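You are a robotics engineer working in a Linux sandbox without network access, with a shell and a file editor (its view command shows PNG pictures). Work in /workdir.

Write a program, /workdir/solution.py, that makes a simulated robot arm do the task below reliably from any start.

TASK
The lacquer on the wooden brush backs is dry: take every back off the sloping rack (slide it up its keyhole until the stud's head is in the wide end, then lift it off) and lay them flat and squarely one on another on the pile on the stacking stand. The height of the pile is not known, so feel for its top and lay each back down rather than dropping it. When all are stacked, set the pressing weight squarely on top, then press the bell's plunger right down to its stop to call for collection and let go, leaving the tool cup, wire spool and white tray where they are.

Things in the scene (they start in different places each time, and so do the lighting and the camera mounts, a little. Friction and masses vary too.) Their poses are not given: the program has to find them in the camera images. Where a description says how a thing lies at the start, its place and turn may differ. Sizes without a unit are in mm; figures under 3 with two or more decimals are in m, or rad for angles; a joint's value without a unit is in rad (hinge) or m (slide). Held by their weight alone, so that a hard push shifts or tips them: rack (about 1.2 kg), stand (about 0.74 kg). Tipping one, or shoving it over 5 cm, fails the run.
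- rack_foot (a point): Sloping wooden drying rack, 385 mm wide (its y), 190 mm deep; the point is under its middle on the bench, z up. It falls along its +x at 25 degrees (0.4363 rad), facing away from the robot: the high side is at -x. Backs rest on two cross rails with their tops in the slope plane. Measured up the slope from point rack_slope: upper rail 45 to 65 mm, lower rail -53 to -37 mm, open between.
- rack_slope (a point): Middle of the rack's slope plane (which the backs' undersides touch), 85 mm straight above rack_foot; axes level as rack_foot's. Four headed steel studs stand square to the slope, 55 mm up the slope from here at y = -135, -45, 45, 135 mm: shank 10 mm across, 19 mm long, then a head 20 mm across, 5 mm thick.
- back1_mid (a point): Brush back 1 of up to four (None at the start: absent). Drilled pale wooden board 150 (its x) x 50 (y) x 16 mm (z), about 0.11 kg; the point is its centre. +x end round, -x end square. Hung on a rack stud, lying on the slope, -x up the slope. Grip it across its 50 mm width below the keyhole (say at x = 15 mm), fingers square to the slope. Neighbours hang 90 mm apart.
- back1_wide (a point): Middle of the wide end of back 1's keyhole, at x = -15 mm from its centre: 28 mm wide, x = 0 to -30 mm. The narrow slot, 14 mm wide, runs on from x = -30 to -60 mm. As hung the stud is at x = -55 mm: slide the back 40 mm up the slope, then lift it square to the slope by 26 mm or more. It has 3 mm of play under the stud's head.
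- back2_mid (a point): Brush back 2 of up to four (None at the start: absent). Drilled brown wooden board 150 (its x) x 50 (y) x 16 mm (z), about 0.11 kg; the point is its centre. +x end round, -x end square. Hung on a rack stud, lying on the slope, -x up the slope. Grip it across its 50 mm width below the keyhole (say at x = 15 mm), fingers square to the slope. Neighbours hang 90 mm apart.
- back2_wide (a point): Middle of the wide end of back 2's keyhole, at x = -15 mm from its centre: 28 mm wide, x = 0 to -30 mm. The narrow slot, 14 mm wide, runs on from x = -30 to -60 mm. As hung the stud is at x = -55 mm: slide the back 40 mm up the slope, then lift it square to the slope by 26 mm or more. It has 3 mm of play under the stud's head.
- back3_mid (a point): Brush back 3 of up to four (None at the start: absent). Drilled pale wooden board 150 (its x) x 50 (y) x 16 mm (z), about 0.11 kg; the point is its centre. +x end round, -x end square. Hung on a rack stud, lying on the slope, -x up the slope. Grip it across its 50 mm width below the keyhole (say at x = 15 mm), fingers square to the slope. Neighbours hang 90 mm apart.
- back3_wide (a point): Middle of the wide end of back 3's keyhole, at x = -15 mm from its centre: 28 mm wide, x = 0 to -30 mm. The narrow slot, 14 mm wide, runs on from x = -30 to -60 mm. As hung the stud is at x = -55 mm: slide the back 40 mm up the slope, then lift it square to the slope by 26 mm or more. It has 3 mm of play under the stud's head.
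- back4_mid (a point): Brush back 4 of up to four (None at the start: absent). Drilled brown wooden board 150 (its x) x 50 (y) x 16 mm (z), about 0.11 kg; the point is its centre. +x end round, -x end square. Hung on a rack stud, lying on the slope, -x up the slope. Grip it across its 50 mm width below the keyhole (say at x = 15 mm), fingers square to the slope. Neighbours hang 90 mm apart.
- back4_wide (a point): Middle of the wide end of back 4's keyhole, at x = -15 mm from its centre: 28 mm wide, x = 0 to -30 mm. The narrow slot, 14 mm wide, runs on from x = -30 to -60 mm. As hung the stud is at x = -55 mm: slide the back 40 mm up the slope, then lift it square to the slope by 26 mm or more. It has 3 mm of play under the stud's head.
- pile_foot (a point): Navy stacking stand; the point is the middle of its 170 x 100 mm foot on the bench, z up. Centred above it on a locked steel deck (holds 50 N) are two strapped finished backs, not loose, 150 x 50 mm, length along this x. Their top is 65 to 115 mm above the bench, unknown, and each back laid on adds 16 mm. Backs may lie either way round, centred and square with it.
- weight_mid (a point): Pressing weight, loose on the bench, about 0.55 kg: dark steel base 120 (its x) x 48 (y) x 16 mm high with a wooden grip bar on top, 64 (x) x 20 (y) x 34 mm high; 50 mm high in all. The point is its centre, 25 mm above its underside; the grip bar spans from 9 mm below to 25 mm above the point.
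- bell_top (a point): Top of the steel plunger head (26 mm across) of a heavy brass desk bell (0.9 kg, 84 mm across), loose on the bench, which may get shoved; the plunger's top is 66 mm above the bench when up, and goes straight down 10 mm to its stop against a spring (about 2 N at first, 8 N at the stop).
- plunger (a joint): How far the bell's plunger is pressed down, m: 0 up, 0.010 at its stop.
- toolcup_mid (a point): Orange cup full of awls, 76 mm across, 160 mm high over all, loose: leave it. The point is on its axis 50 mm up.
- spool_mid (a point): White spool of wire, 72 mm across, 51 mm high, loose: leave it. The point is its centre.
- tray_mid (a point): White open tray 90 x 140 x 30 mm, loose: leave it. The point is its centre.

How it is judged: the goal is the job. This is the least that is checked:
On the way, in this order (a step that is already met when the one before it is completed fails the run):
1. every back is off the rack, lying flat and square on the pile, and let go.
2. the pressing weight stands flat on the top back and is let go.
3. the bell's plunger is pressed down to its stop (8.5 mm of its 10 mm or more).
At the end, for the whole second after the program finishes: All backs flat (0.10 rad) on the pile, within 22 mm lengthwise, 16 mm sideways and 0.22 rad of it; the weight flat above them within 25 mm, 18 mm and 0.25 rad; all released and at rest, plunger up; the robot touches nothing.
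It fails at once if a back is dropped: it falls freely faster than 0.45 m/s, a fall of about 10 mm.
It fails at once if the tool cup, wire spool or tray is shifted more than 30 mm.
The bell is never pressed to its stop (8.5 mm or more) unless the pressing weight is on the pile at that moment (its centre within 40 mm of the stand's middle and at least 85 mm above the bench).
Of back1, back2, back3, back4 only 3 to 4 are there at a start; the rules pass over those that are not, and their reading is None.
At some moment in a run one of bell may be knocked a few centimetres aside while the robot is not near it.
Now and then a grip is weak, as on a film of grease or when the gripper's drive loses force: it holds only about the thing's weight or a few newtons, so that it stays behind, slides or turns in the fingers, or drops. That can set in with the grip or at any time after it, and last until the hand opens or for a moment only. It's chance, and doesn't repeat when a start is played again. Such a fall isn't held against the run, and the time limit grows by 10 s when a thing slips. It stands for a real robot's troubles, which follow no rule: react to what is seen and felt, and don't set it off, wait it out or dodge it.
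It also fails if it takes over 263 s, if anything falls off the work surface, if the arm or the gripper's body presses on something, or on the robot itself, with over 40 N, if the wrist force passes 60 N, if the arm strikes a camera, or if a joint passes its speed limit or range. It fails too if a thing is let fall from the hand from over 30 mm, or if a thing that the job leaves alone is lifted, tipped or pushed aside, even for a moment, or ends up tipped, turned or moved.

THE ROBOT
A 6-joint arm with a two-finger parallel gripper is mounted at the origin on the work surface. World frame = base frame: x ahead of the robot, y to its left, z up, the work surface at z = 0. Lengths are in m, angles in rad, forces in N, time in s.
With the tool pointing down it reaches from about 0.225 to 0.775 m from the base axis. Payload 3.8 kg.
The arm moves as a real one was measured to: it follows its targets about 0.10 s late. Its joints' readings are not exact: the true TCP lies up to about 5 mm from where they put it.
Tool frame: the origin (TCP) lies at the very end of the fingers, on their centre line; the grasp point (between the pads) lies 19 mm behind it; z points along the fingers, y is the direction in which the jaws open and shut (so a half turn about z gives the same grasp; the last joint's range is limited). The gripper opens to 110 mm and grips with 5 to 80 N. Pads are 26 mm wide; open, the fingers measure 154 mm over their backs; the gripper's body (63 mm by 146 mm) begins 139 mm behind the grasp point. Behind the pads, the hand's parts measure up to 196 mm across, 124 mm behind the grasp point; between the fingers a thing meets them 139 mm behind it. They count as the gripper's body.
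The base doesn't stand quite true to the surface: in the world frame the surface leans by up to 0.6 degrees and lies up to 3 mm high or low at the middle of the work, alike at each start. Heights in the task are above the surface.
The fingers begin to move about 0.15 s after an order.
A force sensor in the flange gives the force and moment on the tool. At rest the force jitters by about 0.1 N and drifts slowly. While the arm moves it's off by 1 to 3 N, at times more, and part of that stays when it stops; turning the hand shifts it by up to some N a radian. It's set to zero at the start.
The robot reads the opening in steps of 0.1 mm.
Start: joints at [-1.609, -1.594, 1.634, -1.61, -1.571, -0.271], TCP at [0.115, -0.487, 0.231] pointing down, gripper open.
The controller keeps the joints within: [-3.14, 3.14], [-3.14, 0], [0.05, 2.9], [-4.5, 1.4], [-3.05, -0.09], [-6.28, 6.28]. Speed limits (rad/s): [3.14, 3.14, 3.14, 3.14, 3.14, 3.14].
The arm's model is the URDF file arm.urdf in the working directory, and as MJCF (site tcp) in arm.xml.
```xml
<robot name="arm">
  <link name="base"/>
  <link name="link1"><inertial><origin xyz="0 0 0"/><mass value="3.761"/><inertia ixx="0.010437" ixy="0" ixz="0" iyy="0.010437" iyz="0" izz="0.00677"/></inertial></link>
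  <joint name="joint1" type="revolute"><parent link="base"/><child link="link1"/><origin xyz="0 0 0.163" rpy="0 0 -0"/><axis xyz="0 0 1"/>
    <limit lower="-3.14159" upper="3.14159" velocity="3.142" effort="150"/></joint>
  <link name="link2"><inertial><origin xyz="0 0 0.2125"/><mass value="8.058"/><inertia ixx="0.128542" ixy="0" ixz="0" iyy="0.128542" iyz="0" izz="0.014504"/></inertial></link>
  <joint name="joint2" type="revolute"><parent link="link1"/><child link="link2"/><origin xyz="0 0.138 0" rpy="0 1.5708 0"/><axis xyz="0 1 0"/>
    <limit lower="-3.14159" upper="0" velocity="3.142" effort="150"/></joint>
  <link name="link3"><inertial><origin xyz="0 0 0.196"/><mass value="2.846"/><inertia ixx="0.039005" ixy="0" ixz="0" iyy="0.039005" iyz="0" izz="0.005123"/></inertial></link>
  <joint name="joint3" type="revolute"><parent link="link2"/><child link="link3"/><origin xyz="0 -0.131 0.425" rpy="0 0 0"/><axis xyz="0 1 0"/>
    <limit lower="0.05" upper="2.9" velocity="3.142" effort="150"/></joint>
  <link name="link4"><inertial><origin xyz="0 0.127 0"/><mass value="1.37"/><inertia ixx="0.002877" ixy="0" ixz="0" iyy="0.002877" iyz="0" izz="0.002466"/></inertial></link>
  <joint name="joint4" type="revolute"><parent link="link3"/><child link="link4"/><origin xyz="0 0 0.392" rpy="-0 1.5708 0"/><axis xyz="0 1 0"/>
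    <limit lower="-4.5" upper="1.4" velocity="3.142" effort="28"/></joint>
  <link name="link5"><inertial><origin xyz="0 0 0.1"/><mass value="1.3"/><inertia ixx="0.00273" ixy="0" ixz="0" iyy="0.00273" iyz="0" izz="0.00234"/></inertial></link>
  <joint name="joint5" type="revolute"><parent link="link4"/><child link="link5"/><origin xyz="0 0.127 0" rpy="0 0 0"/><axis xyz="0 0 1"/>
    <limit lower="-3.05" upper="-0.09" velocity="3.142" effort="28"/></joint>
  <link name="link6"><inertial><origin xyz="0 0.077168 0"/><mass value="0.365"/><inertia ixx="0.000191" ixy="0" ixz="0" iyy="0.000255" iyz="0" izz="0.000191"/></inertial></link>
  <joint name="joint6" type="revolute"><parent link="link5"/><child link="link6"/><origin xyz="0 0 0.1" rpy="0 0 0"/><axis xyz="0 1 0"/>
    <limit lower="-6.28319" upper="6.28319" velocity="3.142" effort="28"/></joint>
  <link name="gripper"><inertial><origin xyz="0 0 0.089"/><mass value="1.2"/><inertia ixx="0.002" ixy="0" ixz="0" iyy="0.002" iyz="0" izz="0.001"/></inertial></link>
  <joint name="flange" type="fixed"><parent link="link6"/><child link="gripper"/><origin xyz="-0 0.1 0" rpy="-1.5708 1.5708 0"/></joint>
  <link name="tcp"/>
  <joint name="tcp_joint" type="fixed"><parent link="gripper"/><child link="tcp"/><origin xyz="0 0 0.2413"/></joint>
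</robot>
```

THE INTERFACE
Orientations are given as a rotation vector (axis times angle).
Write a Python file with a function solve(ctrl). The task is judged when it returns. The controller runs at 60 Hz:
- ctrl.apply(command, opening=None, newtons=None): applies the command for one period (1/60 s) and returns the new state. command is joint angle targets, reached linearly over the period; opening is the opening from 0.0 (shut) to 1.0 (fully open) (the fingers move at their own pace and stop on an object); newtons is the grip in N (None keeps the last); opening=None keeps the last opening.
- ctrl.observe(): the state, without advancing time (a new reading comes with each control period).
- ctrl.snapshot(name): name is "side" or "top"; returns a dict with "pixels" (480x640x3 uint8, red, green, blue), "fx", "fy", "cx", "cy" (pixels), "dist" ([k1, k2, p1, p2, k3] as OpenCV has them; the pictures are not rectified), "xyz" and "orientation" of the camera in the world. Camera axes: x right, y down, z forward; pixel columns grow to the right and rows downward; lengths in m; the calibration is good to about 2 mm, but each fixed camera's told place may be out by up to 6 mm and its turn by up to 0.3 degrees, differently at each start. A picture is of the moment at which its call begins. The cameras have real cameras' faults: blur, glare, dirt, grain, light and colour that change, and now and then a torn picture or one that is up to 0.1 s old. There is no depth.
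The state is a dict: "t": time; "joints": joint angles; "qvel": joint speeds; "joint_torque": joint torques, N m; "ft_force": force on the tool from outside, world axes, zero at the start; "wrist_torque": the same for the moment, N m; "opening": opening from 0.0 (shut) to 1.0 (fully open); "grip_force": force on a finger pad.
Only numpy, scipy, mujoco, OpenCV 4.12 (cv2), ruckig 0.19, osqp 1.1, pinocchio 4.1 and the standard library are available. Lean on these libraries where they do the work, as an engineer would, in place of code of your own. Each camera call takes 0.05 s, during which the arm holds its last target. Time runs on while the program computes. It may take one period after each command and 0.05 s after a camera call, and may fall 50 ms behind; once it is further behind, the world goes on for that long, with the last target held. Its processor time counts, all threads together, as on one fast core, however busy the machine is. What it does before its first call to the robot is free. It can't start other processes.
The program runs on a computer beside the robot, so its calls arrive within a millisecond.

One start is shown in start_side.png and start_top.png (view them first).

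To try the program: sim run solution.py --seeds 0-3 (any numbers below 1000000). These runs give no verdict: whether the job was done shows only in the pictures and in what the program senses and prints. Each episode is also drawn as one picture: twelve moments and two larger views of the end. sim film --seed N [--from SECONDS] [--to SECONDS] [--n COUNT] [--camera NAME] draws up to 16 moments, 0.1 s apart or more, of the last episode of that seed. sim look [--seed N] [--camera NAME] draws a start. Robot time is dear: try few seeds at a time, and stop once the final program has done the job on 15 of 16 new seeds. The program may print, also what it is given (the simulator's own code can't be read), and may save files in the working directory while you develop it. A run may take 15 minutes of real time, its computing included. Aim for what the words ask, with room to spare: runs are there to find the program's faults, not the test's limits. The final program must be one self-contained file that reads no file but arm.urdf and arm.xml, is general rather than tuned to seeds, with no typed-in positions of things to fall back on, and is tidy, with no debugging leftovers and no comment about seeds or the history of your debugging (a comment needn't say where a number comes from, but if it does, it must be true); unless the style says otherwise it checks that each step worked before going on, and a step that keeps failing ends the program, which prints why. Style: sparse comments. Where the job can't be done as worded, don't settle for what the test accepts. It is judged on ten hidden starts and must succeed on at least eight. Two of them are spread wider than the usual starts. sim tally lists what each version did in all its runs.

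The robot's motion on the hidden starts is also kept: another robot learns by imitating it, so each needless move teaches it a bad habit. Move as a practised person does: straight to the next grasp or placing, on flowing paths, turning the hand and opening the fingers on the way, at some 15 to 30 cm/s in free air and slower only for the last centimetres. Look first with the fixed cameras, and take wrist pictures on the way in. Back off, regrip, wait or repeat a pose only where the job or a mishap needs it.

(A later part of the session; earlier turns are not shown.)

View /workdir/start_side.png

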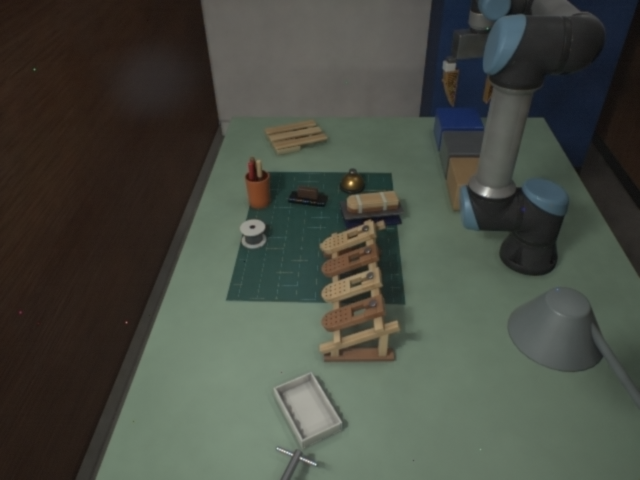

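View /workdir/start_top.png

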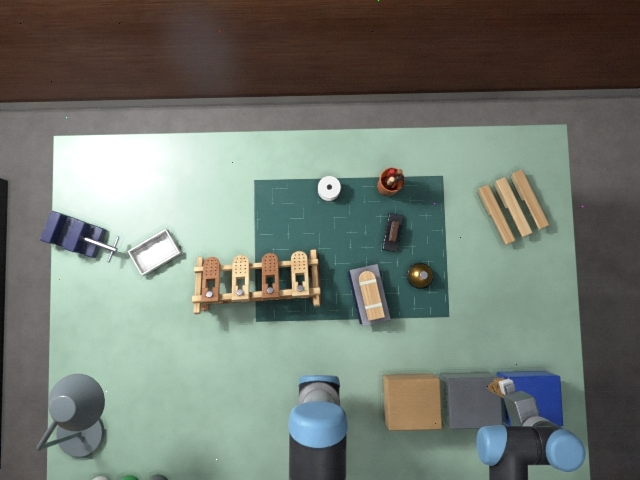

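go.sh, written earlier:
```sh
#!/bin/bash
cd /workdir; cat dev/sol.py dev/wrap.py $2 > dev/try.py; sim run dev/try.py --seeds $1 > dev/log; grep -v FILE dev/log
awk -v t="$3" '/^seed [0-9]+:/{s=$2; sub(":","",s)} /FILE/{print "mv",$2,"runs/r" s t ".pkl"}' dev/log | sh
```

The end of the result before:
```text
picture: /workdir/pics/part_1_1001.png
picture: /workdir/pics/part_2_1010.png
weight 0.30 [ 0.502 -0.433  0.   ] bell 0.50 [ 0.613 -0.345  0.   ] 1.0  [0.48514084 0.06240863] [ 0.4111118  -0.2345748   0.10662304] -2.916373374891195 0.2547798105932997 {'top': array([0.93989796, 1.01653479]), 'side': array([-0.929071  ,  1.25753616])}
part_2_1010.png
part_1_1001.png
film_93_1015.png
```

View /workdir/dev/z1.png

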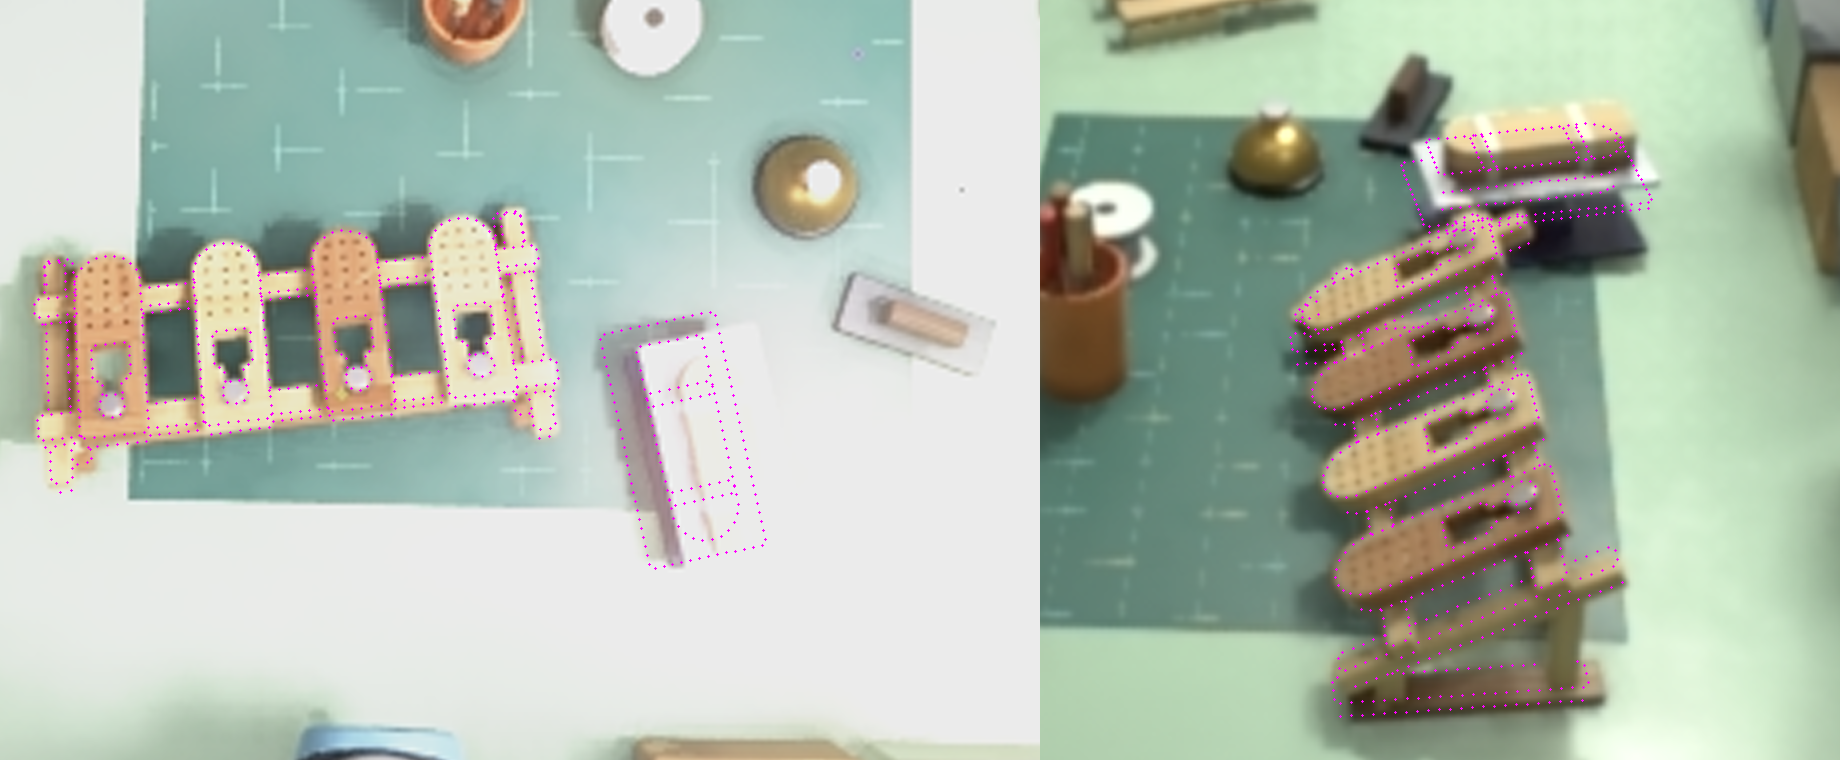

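```bash
cd /workdir; sed -i 's/^ds={s:load(s) for s in range(24)}/ds={s:load(s) for s in [*range(24),1001]}/' dev/all.py; cat > dev/sd.py <<'E'
from all import *
base={}
for s in ds:
    sc,o=survey(s);v=sc.first_views;sh=rack_shape(sc.slots);base[s]=sc.pile
    a,T=best_fit(sh,[moved(sc.rack,[x,y,0]) for x in(-.007,0,.007) for y in(-.01,0,.01)],v[1:],PLANAR)
    E=relative(sc.rack,T)
    if np.abs(E[:2,3]).max()>.0012: print(s,'%.2f -> %.2f'%(likeness(sh,sc.rack,v[1:]),a),(E[:2,3]*1e3).round(1),round(heading(E),3))
pickle.dump(base,open('dev/base.pkl','wb'))
sc,o=survey(1001);sh=rack_shape(sc.slots)
for c in ('top','side'):
  for x in ds[1001][c]:
    v=View([x],sc.shifts[c]);a,T=best_fit(sh,[moved(sc.rack,[x,y,0]) for x in(-.007,0,.007) for y in(-.01,0,.01)],[v],PLANAR);print(c,round(a,2),(relative(sc.rack,T)[:2,3]*1e3).round(1),best_shift(sh,sc.rack,v),x['pixels'].mean().round())
E
python3 dev/sd.py
```

View /workdir/pics/part_2_1010.png

```text
1 0.39 -> 0.42 [4.3 2.3] 0.001
20 0.43 -> 0.43 [0.6 1.3] 0.008
35 0.39 -> 0.40 [3.2 1.4] 0.006
54 0.40 -> 0.40 [1.3 0.2] 0.01
62 0.41 -> 0.42 [-1.6 -0.7] 0.018
top 0.48 [0.2 0.1] [0 0] 193.0
top 0.38 [0.1 0.2] [0 0] 219.0
top 0.41 [0.1 0.2] [0 0] 213.0
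top 0.48 [0.2 0.1] [0 0] 194.0
side 0.42 [-0.1 -0.2] [0 0] 119.0
side 0.42 [-0.3 -0. ] [0 0] 118.0
side 0.42 [1.1 0.7] [0 0] 116.0
side 0.42 [-0.4 -0.2] [0 0] 117.0
```

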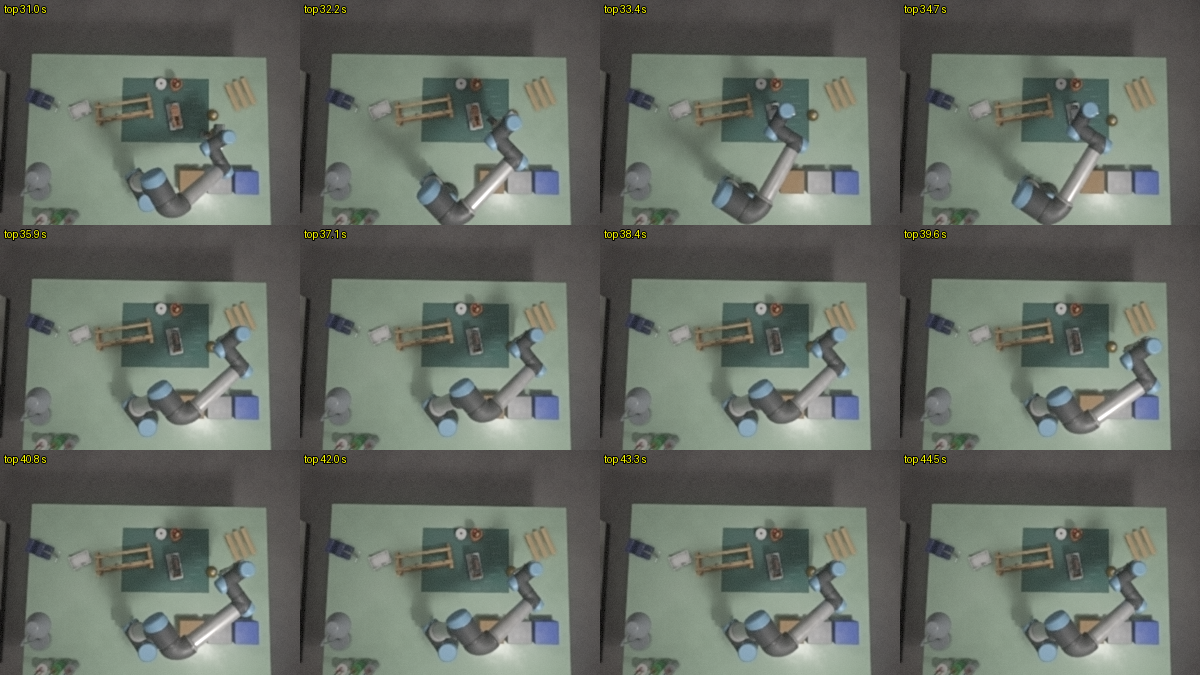

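```bash
cd /workdir; PYTHONPATH=dev python3 - <<'E'
from ed import Ed
e=Ed()
e.span("def best_shift","\n\n\ndef tumbles",'''def shift_scores(shape, T, view, span):
    """Rough likeness for each whole-pixel shift of the shape's image, up to `span` either way."""
    mask = view.visible(shape, T, ())
    points = transform(T, shape.points[mask])
    uv = view.project(points)
    along = view.project(points + 0.001 * shape.axes[mask, 0] @ T[:3, :3].T) - uv
    spots = transform(T, shape.spots[WOOD])
    spots = view.project(spots[~hidden(spots, view.eye, shape.boxes_at(T))])
    shifts = np.mgrid[-span:span + 1, -span:span + 1].reshape(2, -1).T[:, None]
    return view.rough_likeness(uv + shifts, along, spots + shifts).reshape(2 * span + 1, -1)


def best_shift(shape, T, view, span=11):
    scores = shift_scores(shape, T, view, span)
    return np.array(np.unravel_index(scores.argmax(), scores.shape)) - span


def best_places(shape, T, views, heights, span=15):
    """For each height, the place near T that suits both views best; the likeliest first."""
    steps = np.arange(-0.03, 0.031, 0.002)
    shifts = patch(steps, steps, 0) + (heights - T[2, 3])[:, None, None] * UP
    score = 0
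    for view in views:
        pixels = view.project(T[:3, 3] + shifts) - view.project(T[:3, 3]) + span
        score = score + map_coordinates(shift_scores(shape, T, view, span), np.moveaxis(pixels, 2, 0), order=1)
    return [moved(T, shifts[level, score[level].argmax()]) for level in np.argsort(-score.max(1))]''')
e.rep("from scipy.spatial","from scipy.ndimage import map_coordinates\nfrom scipy.spatial")
e.span("    def find_pile","    def find_weight",'''    def find_pile(self, views):
        # Glare can wash the steel deck out of either view, so both propose places.
        allowed, yaws = outside((self.rack, 0.11, 0.21)), np.arange(-1.2, 1.3, 0.1)
        spots = [T for view in views for T in candidates(PILE, view, 0.09, -0.012, yaws, 2, allowed)]
        heights = np.linspace(*PILE_RANGE, 11)
        _, T = best_fit(PILE, [best_places(PILE, T, views, heights)[0] for T in spots], views, LEVEL)
        guesses = [G for way in (T, T @ HALF_TURN) for G in best_places(PILE, way, views, heights)[:3]]
        score, self.pile = best_fit(PILE, guesses, views, LEVEL)
        if score < PLAINLY_SEEN:
            raise Mishap("cannot make out the stacking stand")

''')
e.rep('''        fits = [fit(shape, self.rack, [view], PLANAR, reaches=(1.5, 1, 1)) for view in views]
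''','''        starts = [self.rack @ pose(x) for x in (-0.005, 0, 0.005)]
        fits = [fit(shape, self.rack, [top], PLANAR), best_fit(shape, starts, [side], PLANAR)[1]]
''')
e.rep("        self.pinch_above = np.inf  # height at which to shut the fingers in passing\n","        self.in_passing = None  # (height, width): set the fingers to the width on rising past the height\n")
e.span("        if self.target[2, 3] > self.pinch_above","        self.states.append(self.ctrl.apply(self.joints",'''        if self.in_passing and self.target[2, 3] > self.in_passing[0]:
            self.width, self.in_passing = self.in_passing[1], None
''')
e.rep('''        arm.width = width
        legs = self.over(grasp, height, care + 0.02)''','''        legs = self.over(grasp, width, height, care + 0.02)''')
e.rep('''        arm.width = 0.08
        if arm.move(*self.over(rail, height, 0.035)''','''        if arm.move(*self.over(rail, 0.08, height, 0.035)''')
e.span("    def over(","        entry = goal",'''    def over(self, goal, width, height, drop=0.03):
        """Legs up to `height`, across, and on to the goal's own axis, `drop` short of it.

        The fingers go to `width` on the way, once they are clear of what they last held.
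        """
        start = self.arm.target
        self.arm.in_passing = height - 0.015, width
''')
e.span("        arm.pinch_above = scene","        head = self.aim",'''        # The bell may have been knocked aside, so it is found anew as late on the way as can be.
        ring = np.c_[arc(0, 0, 0.11 if again else 0.05), np.full(12, 0.02)]
        views, screens = self.look_at(transform(scene.bell, np.r_[ring, ring / 2]), 3 if again else 1)
        if not scene.find_bell(views, screens + weight):
            raise Mishap("the bell is not in sight")
''')
e.rep("self.over(top, self.safe_height())","self.over(top, PINCH, self.safe_height())")
e.rep('''        self.check_laid(WEIGHT, laid)
''','''        self.check_laid(WEIGHT, laid)
        scene.find_bell(self.views, arm.boxes(), SURELY_SEEN)
''')
e.span("    def look_at","    def safe_height",'''    def look_at(self, points, count):
        """Go as near the points as the arm can without hiding them from the top camera, and look."""
        arm, eye = self.arm, self.scene.first_views[0].eye
        here, height = arm.target, self.safe_height()
        level = pose(yaw=heading(here @ DOWN)) @ DOWN
        spots = np.concatenate([arc(0, 0, radius, -1.3, 0.7, 30) for radius in np.arange(0.3, 0.7, 0.03)])
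        way = np.linalg.norm(spots[:, None] - [here[:2, 3], points.mean(0)[:2]], axis=2) @ (1, 1.3)
        for x, y in spots[np.argsort(way)]:
            spot = moved(level, [x, y, height])
            if not hidden(points, eye, arm.boxes(spot)).any():
                break
        clear = here @ pose(z=-np.clip(height - here[2, 3], 0, 0.03))
        if not arm.move((clear, NEAR), (arm.eased(at_height(clear, height)), FAST), (spot, FAST)):
            raise Mishap("bumped into something on the way to look")
        arm.wait(0.1)
        return self.scene.look(count), arm.boxes()

''')
e.rep("return self.screens() + BELL_BULK.boxes_at(self.bell) + cup","return self.screens() + cup")
e.rep("scene.obstacles() + WEIGHT.boxes_at(scene.weight)","scene.obstacles() + WEIGHT.boxes_at(scene.weight) + BELL_BULK.boxes_at(scene.bell)")
e.rep("        width, entry = min(options, key=lambda option: self.tightness(*option, scene.obstacles()))","        obstacles = scene.obstacles() + BELL_BULK.boxes_at(scene.bell)\n        width, entry = min(options, key=lambda option: self.tightness(*option, obstacles))")
e.rep("self.held, self.load, self.width = None, 0.0, width","self.held, self.load, self.width, self.in_passing = None, 0.0, width, None")
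e.save()
E
cat > dev/sd2.py <<'E'
from all import *
base=pickle.load(open('dev/base.pkl','rb'));lo=[]
for s in ds:
    t=time.process_time();sc,o=survey(s);t=time.process_time()-t;d=(sc.pile-base[s])[:3,3]*1e3;a=likeness(PILE,sc.pile,sc.first_views)
    if abs(d).max()>2.5 or a<.45 or 'FAIL' in o: print(s,d.round(1),round(a,2),'%.1fs'%t,round(heading(sc.pile),2),o if 'FAIL' in o else '')
# synthetic glare and smudges over each thing, one camera at a time
rng=np.random.default_rng(0);bad=0;n=0
for s in list(ds)[::3]:
    ref,_=survey(s);orig=ds[s]
    for what in ('pile','weight','rack'):
        c=rng.choice(['top','top','side']);v=ref.first_views[int(c=='side')];u=v.project(getattr(ref,what)[:3,3])+rng.normal(0,15,2)
        Y,X=np.mgrid[:480,:640];glare=rng.random()<.7;g=np.exp(-((X-u[0])**2+(Y-u[1])**2)/2/(45 if glare else 18)**2)[...,None]
        ds[s]=dict(orig);ds[s][c]=[dict(x,pixels=np.clip(x['pixels']*(1.15+0*g)+110*g if glare else x['pixels']*(1-.8*g)+60*.8*g,0,255).astype(np.uint8)) for x in orig[c]]
        try:
            sc,o=survey(s);e=[np.linalg.norm((getattr(sc,k)-getattr(ref,k))[:2,3])*1e3 for k in('rack','pile','weight','bell')]
            if max(e)>4 or sc.slots!=ref.slots: bad+=1;print(s,what,c,glare,np.round(e,1),sc.slots,ref.slots)
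        except Mishap as m: bad+=1;print(s,what,c,glare,m)
        n+=1
    ds[s]=orig
print(bad,n)
E
OMP_NUM_THREADS=1 python3 dev/sd2.py
```

```text
5 [-0.1 -0.2 -0.8] 0.41 1.3s -0.12 
9 [0.  0.  0.1] 0.45 1.2s 0.24 
11 [-0.2  0.1  0.2] 0.37 1.1s -0.15 
1001 [ -8.2 -29.2  -1.2] 0.36 1.1s 0.23 
40 [-0.8 -0.2 -2.6] 0.49 1.1s -0.07 
56 [-0.   0.1  0.4] 0.39 1.4s 0.02 
71 [0.1 0.1 0.4] 0.45 1.2s -0.15 
9 rack top True cannot make out the rack with three or four backs
1001 weight side True [2.000e-01 6.000e-01 4.182e+02 3.000e-01] [0, 1, 2, 3] [0, 1, 2, 3]
1001 rack top True [ 0.9 30.   0.4  0.9] [0, 1, 2, 3] [0, 1, 2, 3]
52 pile side True cannot see the weight standing upright
4 60
```

```bash
cd /workdir; PYTHONPATH=dev python3 - <<'E'
from ed import Ed
e=Ed()
e.rep("def find_weight(self, views, screens=()):","def find_weight(self, views, screens=(), least=SEEN):")
e.rep('''        if score < SEEN:
            raise Mishap("cannot see the weight''','''        if score < least:
            raise Mishap("cannot see the weight''')
e.rep("        self.find_weight(views)\n","        self.find_weight(views, least=GLIMPSED)\n");e.rep("find_bell(views, least=SEEN)","find_bell(views, least=GLIMPSED)")
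e.rep("SEEN, PLAINLY_SEEN, SURELY_SEEN = 0.2,","GLIMPSED, SEEN, PLAINLY_SEEN, SURELY_SEEN = 0.14, 0.2,")
e.save()
E
for s in 1001 1003 1010 1012 1015; do dev/go.sh $s | grep -v 'learn\|laid \[\|printed\|drawn\|soft.*False\|jolt.*pace 0.0[012]\|Back'; done; python3 dev/lk.py 48 1001:-1 1003:-1 1012:-1 1015:-1
```

View /workdir/dev/z1.png

```text
seed 1001: ran (50.57 s, 0.78 s of it while the program computed)
  peaks (forces smoothed over 0.04 s; joint_speed as a share of its limit): {'wrist_N': 14.16, 'joint_speed': 0.44}
    weight 0.30 [ 0.502 -0.433  0.   ]
    bell 0.50 [ 0.613 -0.345  0.   ] 1.0
       lay err -4.4 True
       lay err 1.5 True
       lay err -1.1 True
       lay err 0.1 True
    bell 0.51 [ 0.613 -0.345  0.   ] 1.0
    Mishap: it slipped out of the fingers
       t=36.3 [ 0.498 -0.428  0.108]
    weight 0.33 [ 0.503 -0.433  0.   ]
       square? [  58.8 -187.1 -169.5] 0.874
    bell 0.47 [ 0.613 -0.345  0.   ] 1.0
       lay err -3.5 True
    bell 0.50 [ 0.656 -0.357  0.   ] 1.0
    The weight is on the pile
    bell 0.50 [ 0.656 -0.357  0.   ] 1.0
       bell depth 9.4 spring 6.8
    The bell has been rung
1 run
seed 1003: ran (47.68 s, 0.66 s of it while the program computed)
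  peaks (forces smoothed over 0.04 s; joint_speed as a share of its limit): {'wrist_N': 14.09, 'joint_speed': 0.41}
    weight 0.48 [ 0.565 -0.354  0.   ]
    bell 0.49 [ 0.449 -0.333  0.   ] 1.0
       lay err -4.0 True
       lay err -0.2 True
       lay err -0.1 True
       lay err -0.0 True
    bell 0.44 [ 0.495 -0.316  0.   ] 1.0
       lay err -2.8 True
    bell 0.46 [ 0.495 -0.316  0.   ] 0.35
    The weight is on the pile
    bell 0.56 [ 0.495 -0.316  0.   ] 1.0
       bell depth 11.1 spring 6.7
    The bell has been rung
1 run
seed 1010: ran (40.48 s, 1.09 s of it while the program computed)
  peaks (forces smoothed over 0.04 s; joint_speed as a share of its limit): {'wrist_N': 14.35, 'joint_speed': 0.57}
    weight 0.45 [ 0.4  -0.42  0.  ]
    bell 0.51 [ 0.543 -0.453  0.   ] 0.98
       lay err -4.5 True
       lay err -0.1 True
       lay err 0.0 True
    bell 0.57 [ 0.543 -0.453  0.   ] 0.98
       lay err 2.1 True
    bell 0.55 [ 0.543 -0.453  0.   ] 0.98
    The weight is on the pile
    bell 0.54 [ 0.495 -0.445  0.   ] 0.98
       bell depth 9.9 spring 7.1
    The bell has been rung
1 run
seed 1012: ran (38.2 s, 0.95 s of it while the program computed)
  peaks (forces smoothed over 0.04 s; joint_speed as a share of its limit): {'wrist_N': 14.28, 'joint_speed': 0.34}
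    weight 0.37 [ 0.411 -0.377  0.   ]
    bell 0.54 [ 0.66 -0.28  0.  ] 1.0
       lay err -2.9 True
       lay err 1.5 True
       lay err -1.4 True
    bell 0.54 [ 0.66 -0.28  0.  ] 1.0
       lay err -2.7 True
    bell 0.53 [ 0.66 -0.28  0.  ] 1.0
    The weight is on the pile
    bell 0.57 [ 0.638 -0.237  0.   ] 1.0
       bell depth 10.2 spring 6.3
    The bell has been rung
1 run
seed 1015: ran (37.72 s, 0.63 s of it while the program computed)
  peaks (forces smoothed over 0.04 s; joint_speed as a share of its limit): {'wrist_N': 17.59, 'joint_speed': 0.35}
    weight 0.45 [ 0.443 -0.417  0.   ]
    bell 0.54 [ 0.581 -0.371  0.   ] 1.0
       lay err -2.3 True
       lay err -0.0 True
       lay err -0.1 True
    bell 0.01 [ 0.646 -0.325  0.   ] 0.0
       lay err -0.8 True
    bell 0.02 [ 0.535 -0.384  0.   ] 0.04
    The weight is on the pile
    bell 0.56 [ 0.581 -0.371  0.   ] 1.0
       bell depth 9.3 spring 6.3
    The bell has been rung
1 run
```

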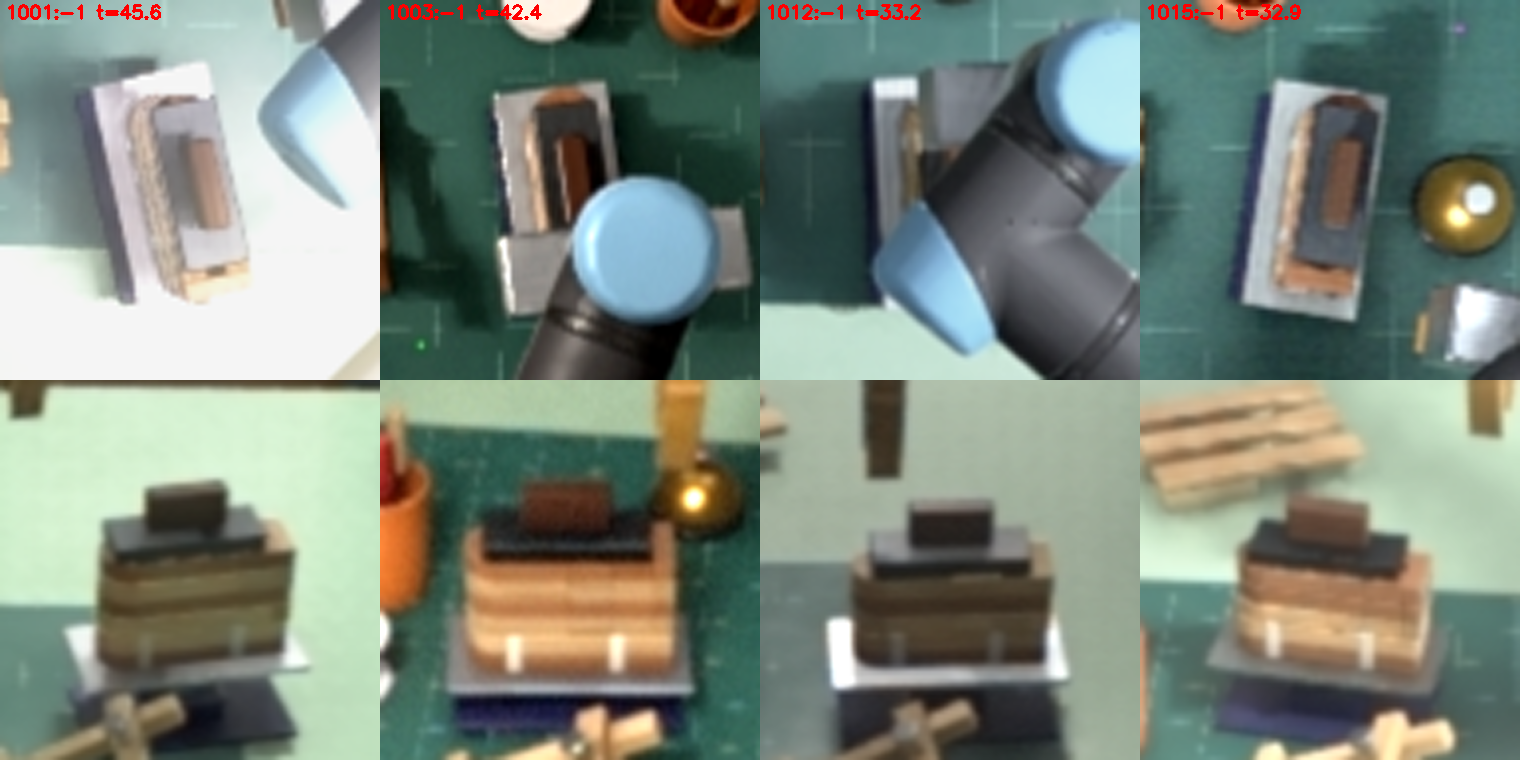

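```bash
cd /workdir; grep -v '# DEV' dev/sol.py > solution.py; awk 'length>113' solution.py; python3 - <<'E'
import re,collections
s=open('/workdir/solution.py').read();c=collections.Counter(re.findall(r'[A-Za-z_]\w*',s))
print('unused:',[n for n in set(re.findall(r'def (\w+)',s)+re.findall(r'\b[A-Z][A-Z_]{2,}\b',s)) if c[n]==1])
E
sim run solution.py --seeds 2000-2015 | grep -v 'printed\|drawn\|Back [123] of 4\|Back [12] of 3'; python3 dev/ends.py 2000 2015
```

View /workdir/dev/z1.png

```text
unused: ['BORDER_REPLICATE', 'INTER_LINEAR', 'ZYX']
seed 2000: ran (38.17 s, 1.28 s of it while the program computed)
  peaks (forces smoothed over 0.04 s; joint_speed as a share of its limit): {'wrist_N': 18.29, 'joint_speed': 0.39}
    Back 3 of 3 is on the pile
    The weight is on the pile
    The bell has been rung
seed 2001: ran (46.89 s, 0.74 s of it while the program computed)
  peaks (forces smoothed over 0.04 s; joint_speed as a share of its limit): {'wrist_N': 17.69, 'joint_speed': 0.41}
    Back 4 of 4 is on the pile
    The weight is on the pile
    The bell has been rung
seed 2002: ran (45.87 s, 1.1 s of it while the program computed)
  peaks (forces smoothed over 0.04 s; joint_speed as a share of its limit): {'wrist_N': 15.17, 'joint_speed': 0.36}
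    Back 4 of 4 is on the pile
    The weight is on the pile
    The bell has been rung
seed 2003: ran (39.03 s, 1.42 s of it while the program computed)
  peaks (forces smoothed over 0.04 s; joint_speed as a share of its limit): {'wrist_N': 13.28, 'joint_speed': 0.53}
    Back 3 of 3 is on the pile
    The weight is on the pile
    The bell has been rung
seed 2004: ran (46.37 s, 0.82 s of it while the program computed)
  peaks (forces smoothed over 0.04 s; joint_speed as a share of its limit): {'wrist_N': 16.77, 'joint_speed': 0.27}
    Back 4 of 4 is on the pile
    The weight is on the pile
    The bell has been rung
seed 2005: ran (47.36 s, 1.06 s of it while the program computed)
  peaks (forces smoothed over 0.04 s; joint_speed as a share of its limit): {'wrist_N': 14.58, 'joint_speed': 0.49}
    Back 4 of 4 is on the pile
    The weight is on the pile
    The bell has been rung
seed 2006: ran (39.71 s, 1.12 s of it while the program computed)
  peaks (forces smoothed over 0.04 s; joint_speed as a share of its limit): {'wrist_N': 17.03, 'joint_speed': 0.39}
    Back 3 of 3 is on the pile
    The weight is on the pile
    The bell has been rung
seed 2007: ran (55.21 s, 2.41 s of it while the program computed)
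  peaks (forces smoothed over 0.04 s; joint_speed as a share of its limit): {'wrist_N': 15.68, 'joint_speed': 0.6}
    Mishap: it slipped out of the fingers
    Back 4 of 4 is on the pile
    The weight is on the pile
    Mishap: the bell is not in sight
    The bell has been rung
seed 2008: ran (41.33 s, 1.27 s of it while the program computed)
  peaks (forces smoothed over 0.04 s; joint_speed as a share of its limit): {'wrist_N': 18.97, 'joint_speed': 0.43}
    Back 3 of 3 is on the pile
    The weight is on the pile
    The bell has been rung
seed 2009: ran (38.85 s, 1.2 s of it while the program computed)
  peaks (forces smoothed over 0.04 s; joint_speed as a share of its limit): {'wrist_N': 16.93, 'joint_speed': 0.28}
    Back 3 of 3 is on the pile
    The weight is on the pile
    The bell has been rung
seed 2010: ran (38.51 s, 0.68 s of it while the program computed)
  peaks (forces smoothed over 0.04 s; joint_speed as a share of its limit): {'wrist_N': 19.91, 'joint_speed': 0.48}
    Back 3 of 3 is on the pile
    The weight is on the pile
    The bell has been rung
seed 2011: ran (45.85 s, 0.87 s of it while the program computed)
  peaks (forces smoothed over 0.04 s; joint_speed as a share of its limit): {'wrist_N': 17.31, 'joint_speed': 0.4}
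    Back 4 of 4 is on the pile
    The weight is on the pile
    The bell has been rung
seed 2012: ran (36.93 s, 0.72 s of it while the program computed)
  peaks (forces smoothed over 0.04 s; joint_speed as a share of its limit): {'wrist_N': 14.38, 'joint_speed': 0.37}
    Back 3 of 3 is on the pile
    The weight is on the pile
    The bell has been rung
seed 2013: ran (46.3 s, 0.78 s of it while the program computed)
  peaks (forces smoothed over 0.04 s; joint_speed as a share of its limit): {'wrist_N': 14.08, 'joint_speed': 0.49}
    Back 4 of 4 is on the pile
    The weight is on the pile
    The bell has been rung
seed 2014: ran (48.03 s, 1.28 s of it while the program computed)
  peaks (forces smoothed over 0.04 s; joint_speed as a share of its limit): {'wrist_N': 13.68, 'joint_speed': 0.39}
    Back 4 of 4 is on the pile
    The weight is on the pile
    Mishap: the bell is not in sight
    The bell has been rung
seed 2015: ran (39.78 s, 0.91 s of it while the program computed)
  peaks (forces smoothed over 0.04 s; joint_speed as a share of its limit): {'wrist_N': 14.45, 'joint_speed': 0.28}
    Back 3 of 3 is on the pile
    The weight is on the pile
    The bell has been rung
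16 run
```

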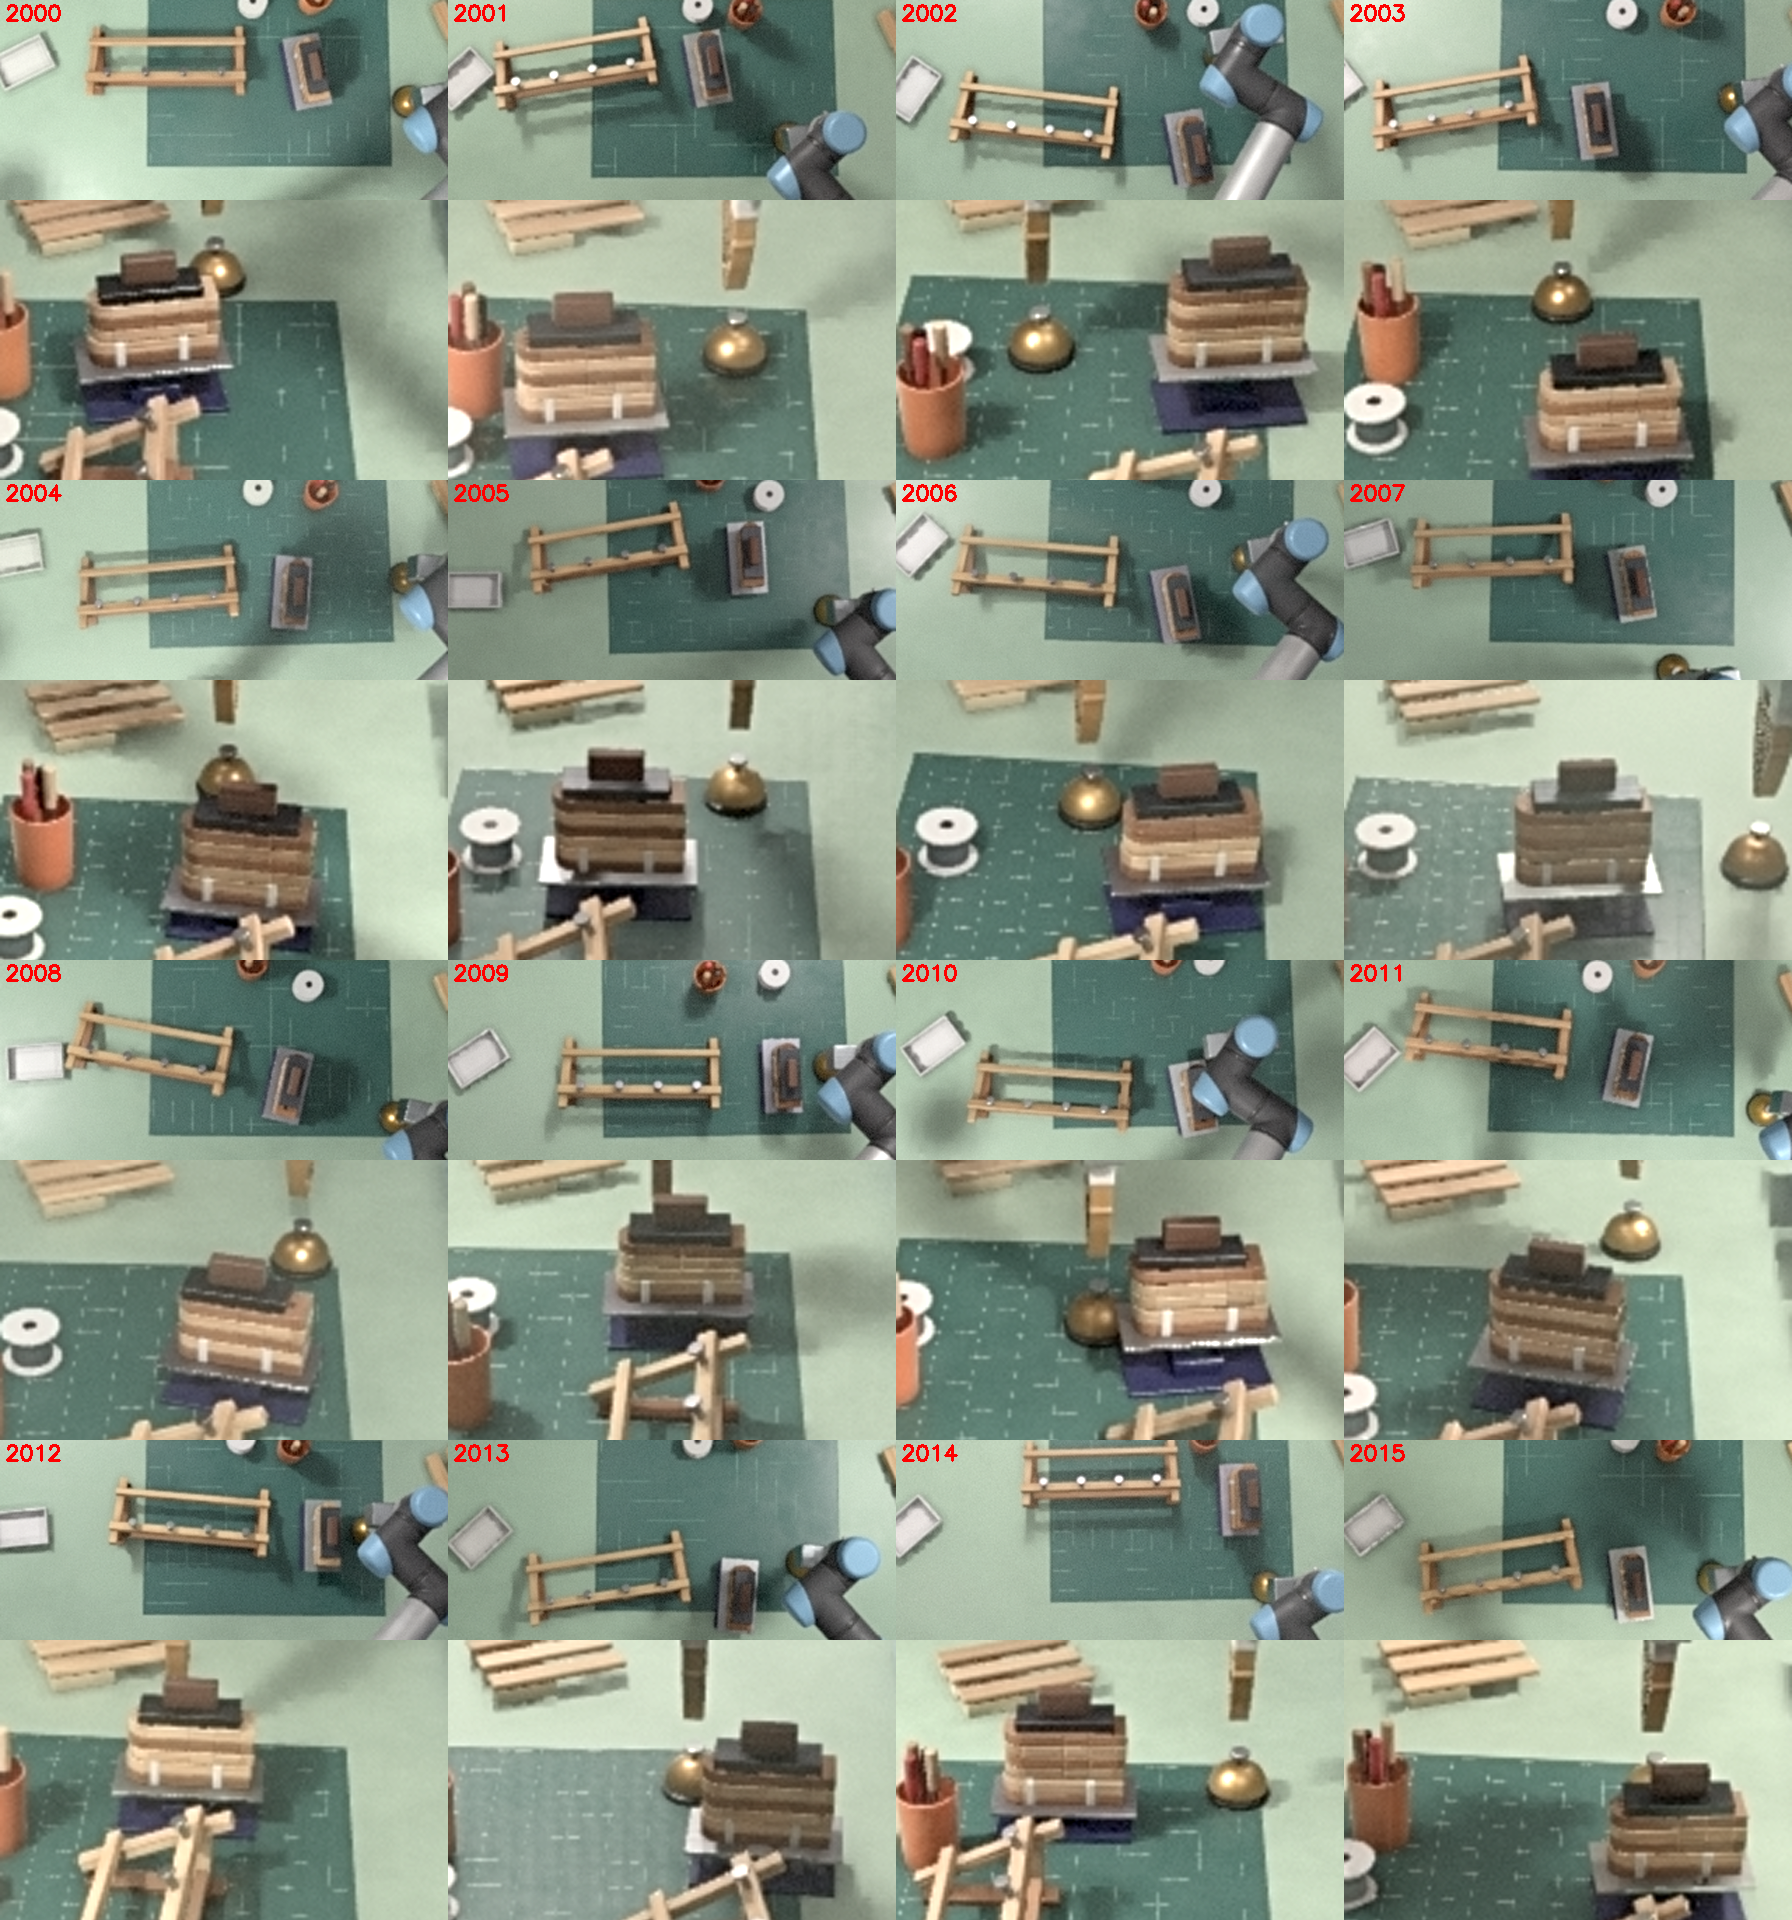

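```bash
cd /workdir; grep -nE 'DEV|seed|pickle|open\(|/workdir' solution.py; grep -n '^import\|^from\|xml' solution.py; sim tally solution.py | tail -12
```

```text
6:from functools import lru_cache
7:from itertools import product
9:import cv2
10:import mujoco
11:import numpy as np
12:from scipy.ndimage import map_coordinates
13:from scipy.spatial.transform import Rotation
687:        self.model = mujoco.MjModel.from_xml_path("arm.xml")
version 5, dev/try.py: 2 runs, on seeds 8-9; peak wrist force 7 N, highest fall 0 mm, largest shift of a thing to be left alone 0 mm
version 6, dev/try.py: 3 runs, on seeds 8-9,15; peak wrist force 20 N, highest fall 0 mm, largest shift of a thing to be left alone 0 mm
version 7, dev/try.py: 10 runs, on seeds 30-39; peak wrist force 19 N, highest fall 0 mm, largest shift of a thing to be left alone 3 mm
version 8, dev/try.py: 2 runs, on seeds 31-32; peak wrist force 17 N, highest fall 0 mm, largest shift of a thing to be left alone 0 mm
version 9, dev/try.py: 6 runs, on seeds 40-45; peak wrist force 42 N, highest fall 57 mm, largest shift of a thing to be left alone 661 mm
version 10, dev/try.py: 5 runs, on seeds 40-44; peak wrist force 52 N, highest fall 44 mm, largest shift of a thing to be left alone 71 mm
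version 11, dev/try.py: 16 runs, on seeds 50-65; peak wrist force 19 N, highest fall 0 mm, largest shift of a thing to be left alone 5 mm
version 12, dev/try.py: 3 runs, on seeds 70-72; peak wrist force 22 N, highest fall 65 mm, largest shift of a thing to be left alone 132 mm
version 13, dev/try.py: 3 runs, on seeds 70-72; peak wrist force 16 N, highest fall 64 mm, largest shift of a thing to be left alone 2 mm
version 14, solution.py: 16 runs, on seeds 1000-1015; peak wrist force 34 N, highest fall 48 mm, largest shift of a thing to be left alone 7 mm
version 15, dev/try.py: 5 runs, on seeds 1001,1003,1010,1012,1015; peak wrist force 18 N, highest fall 0 mm, largest shift of a thing to be left alone 4 mm
version 16, solution.py as it stands: 16 runs, on seeds 2000-2015; peak wrist force 20 N, highest fall 5 mm, largest shift of a thing to be left alone 4 mm
```

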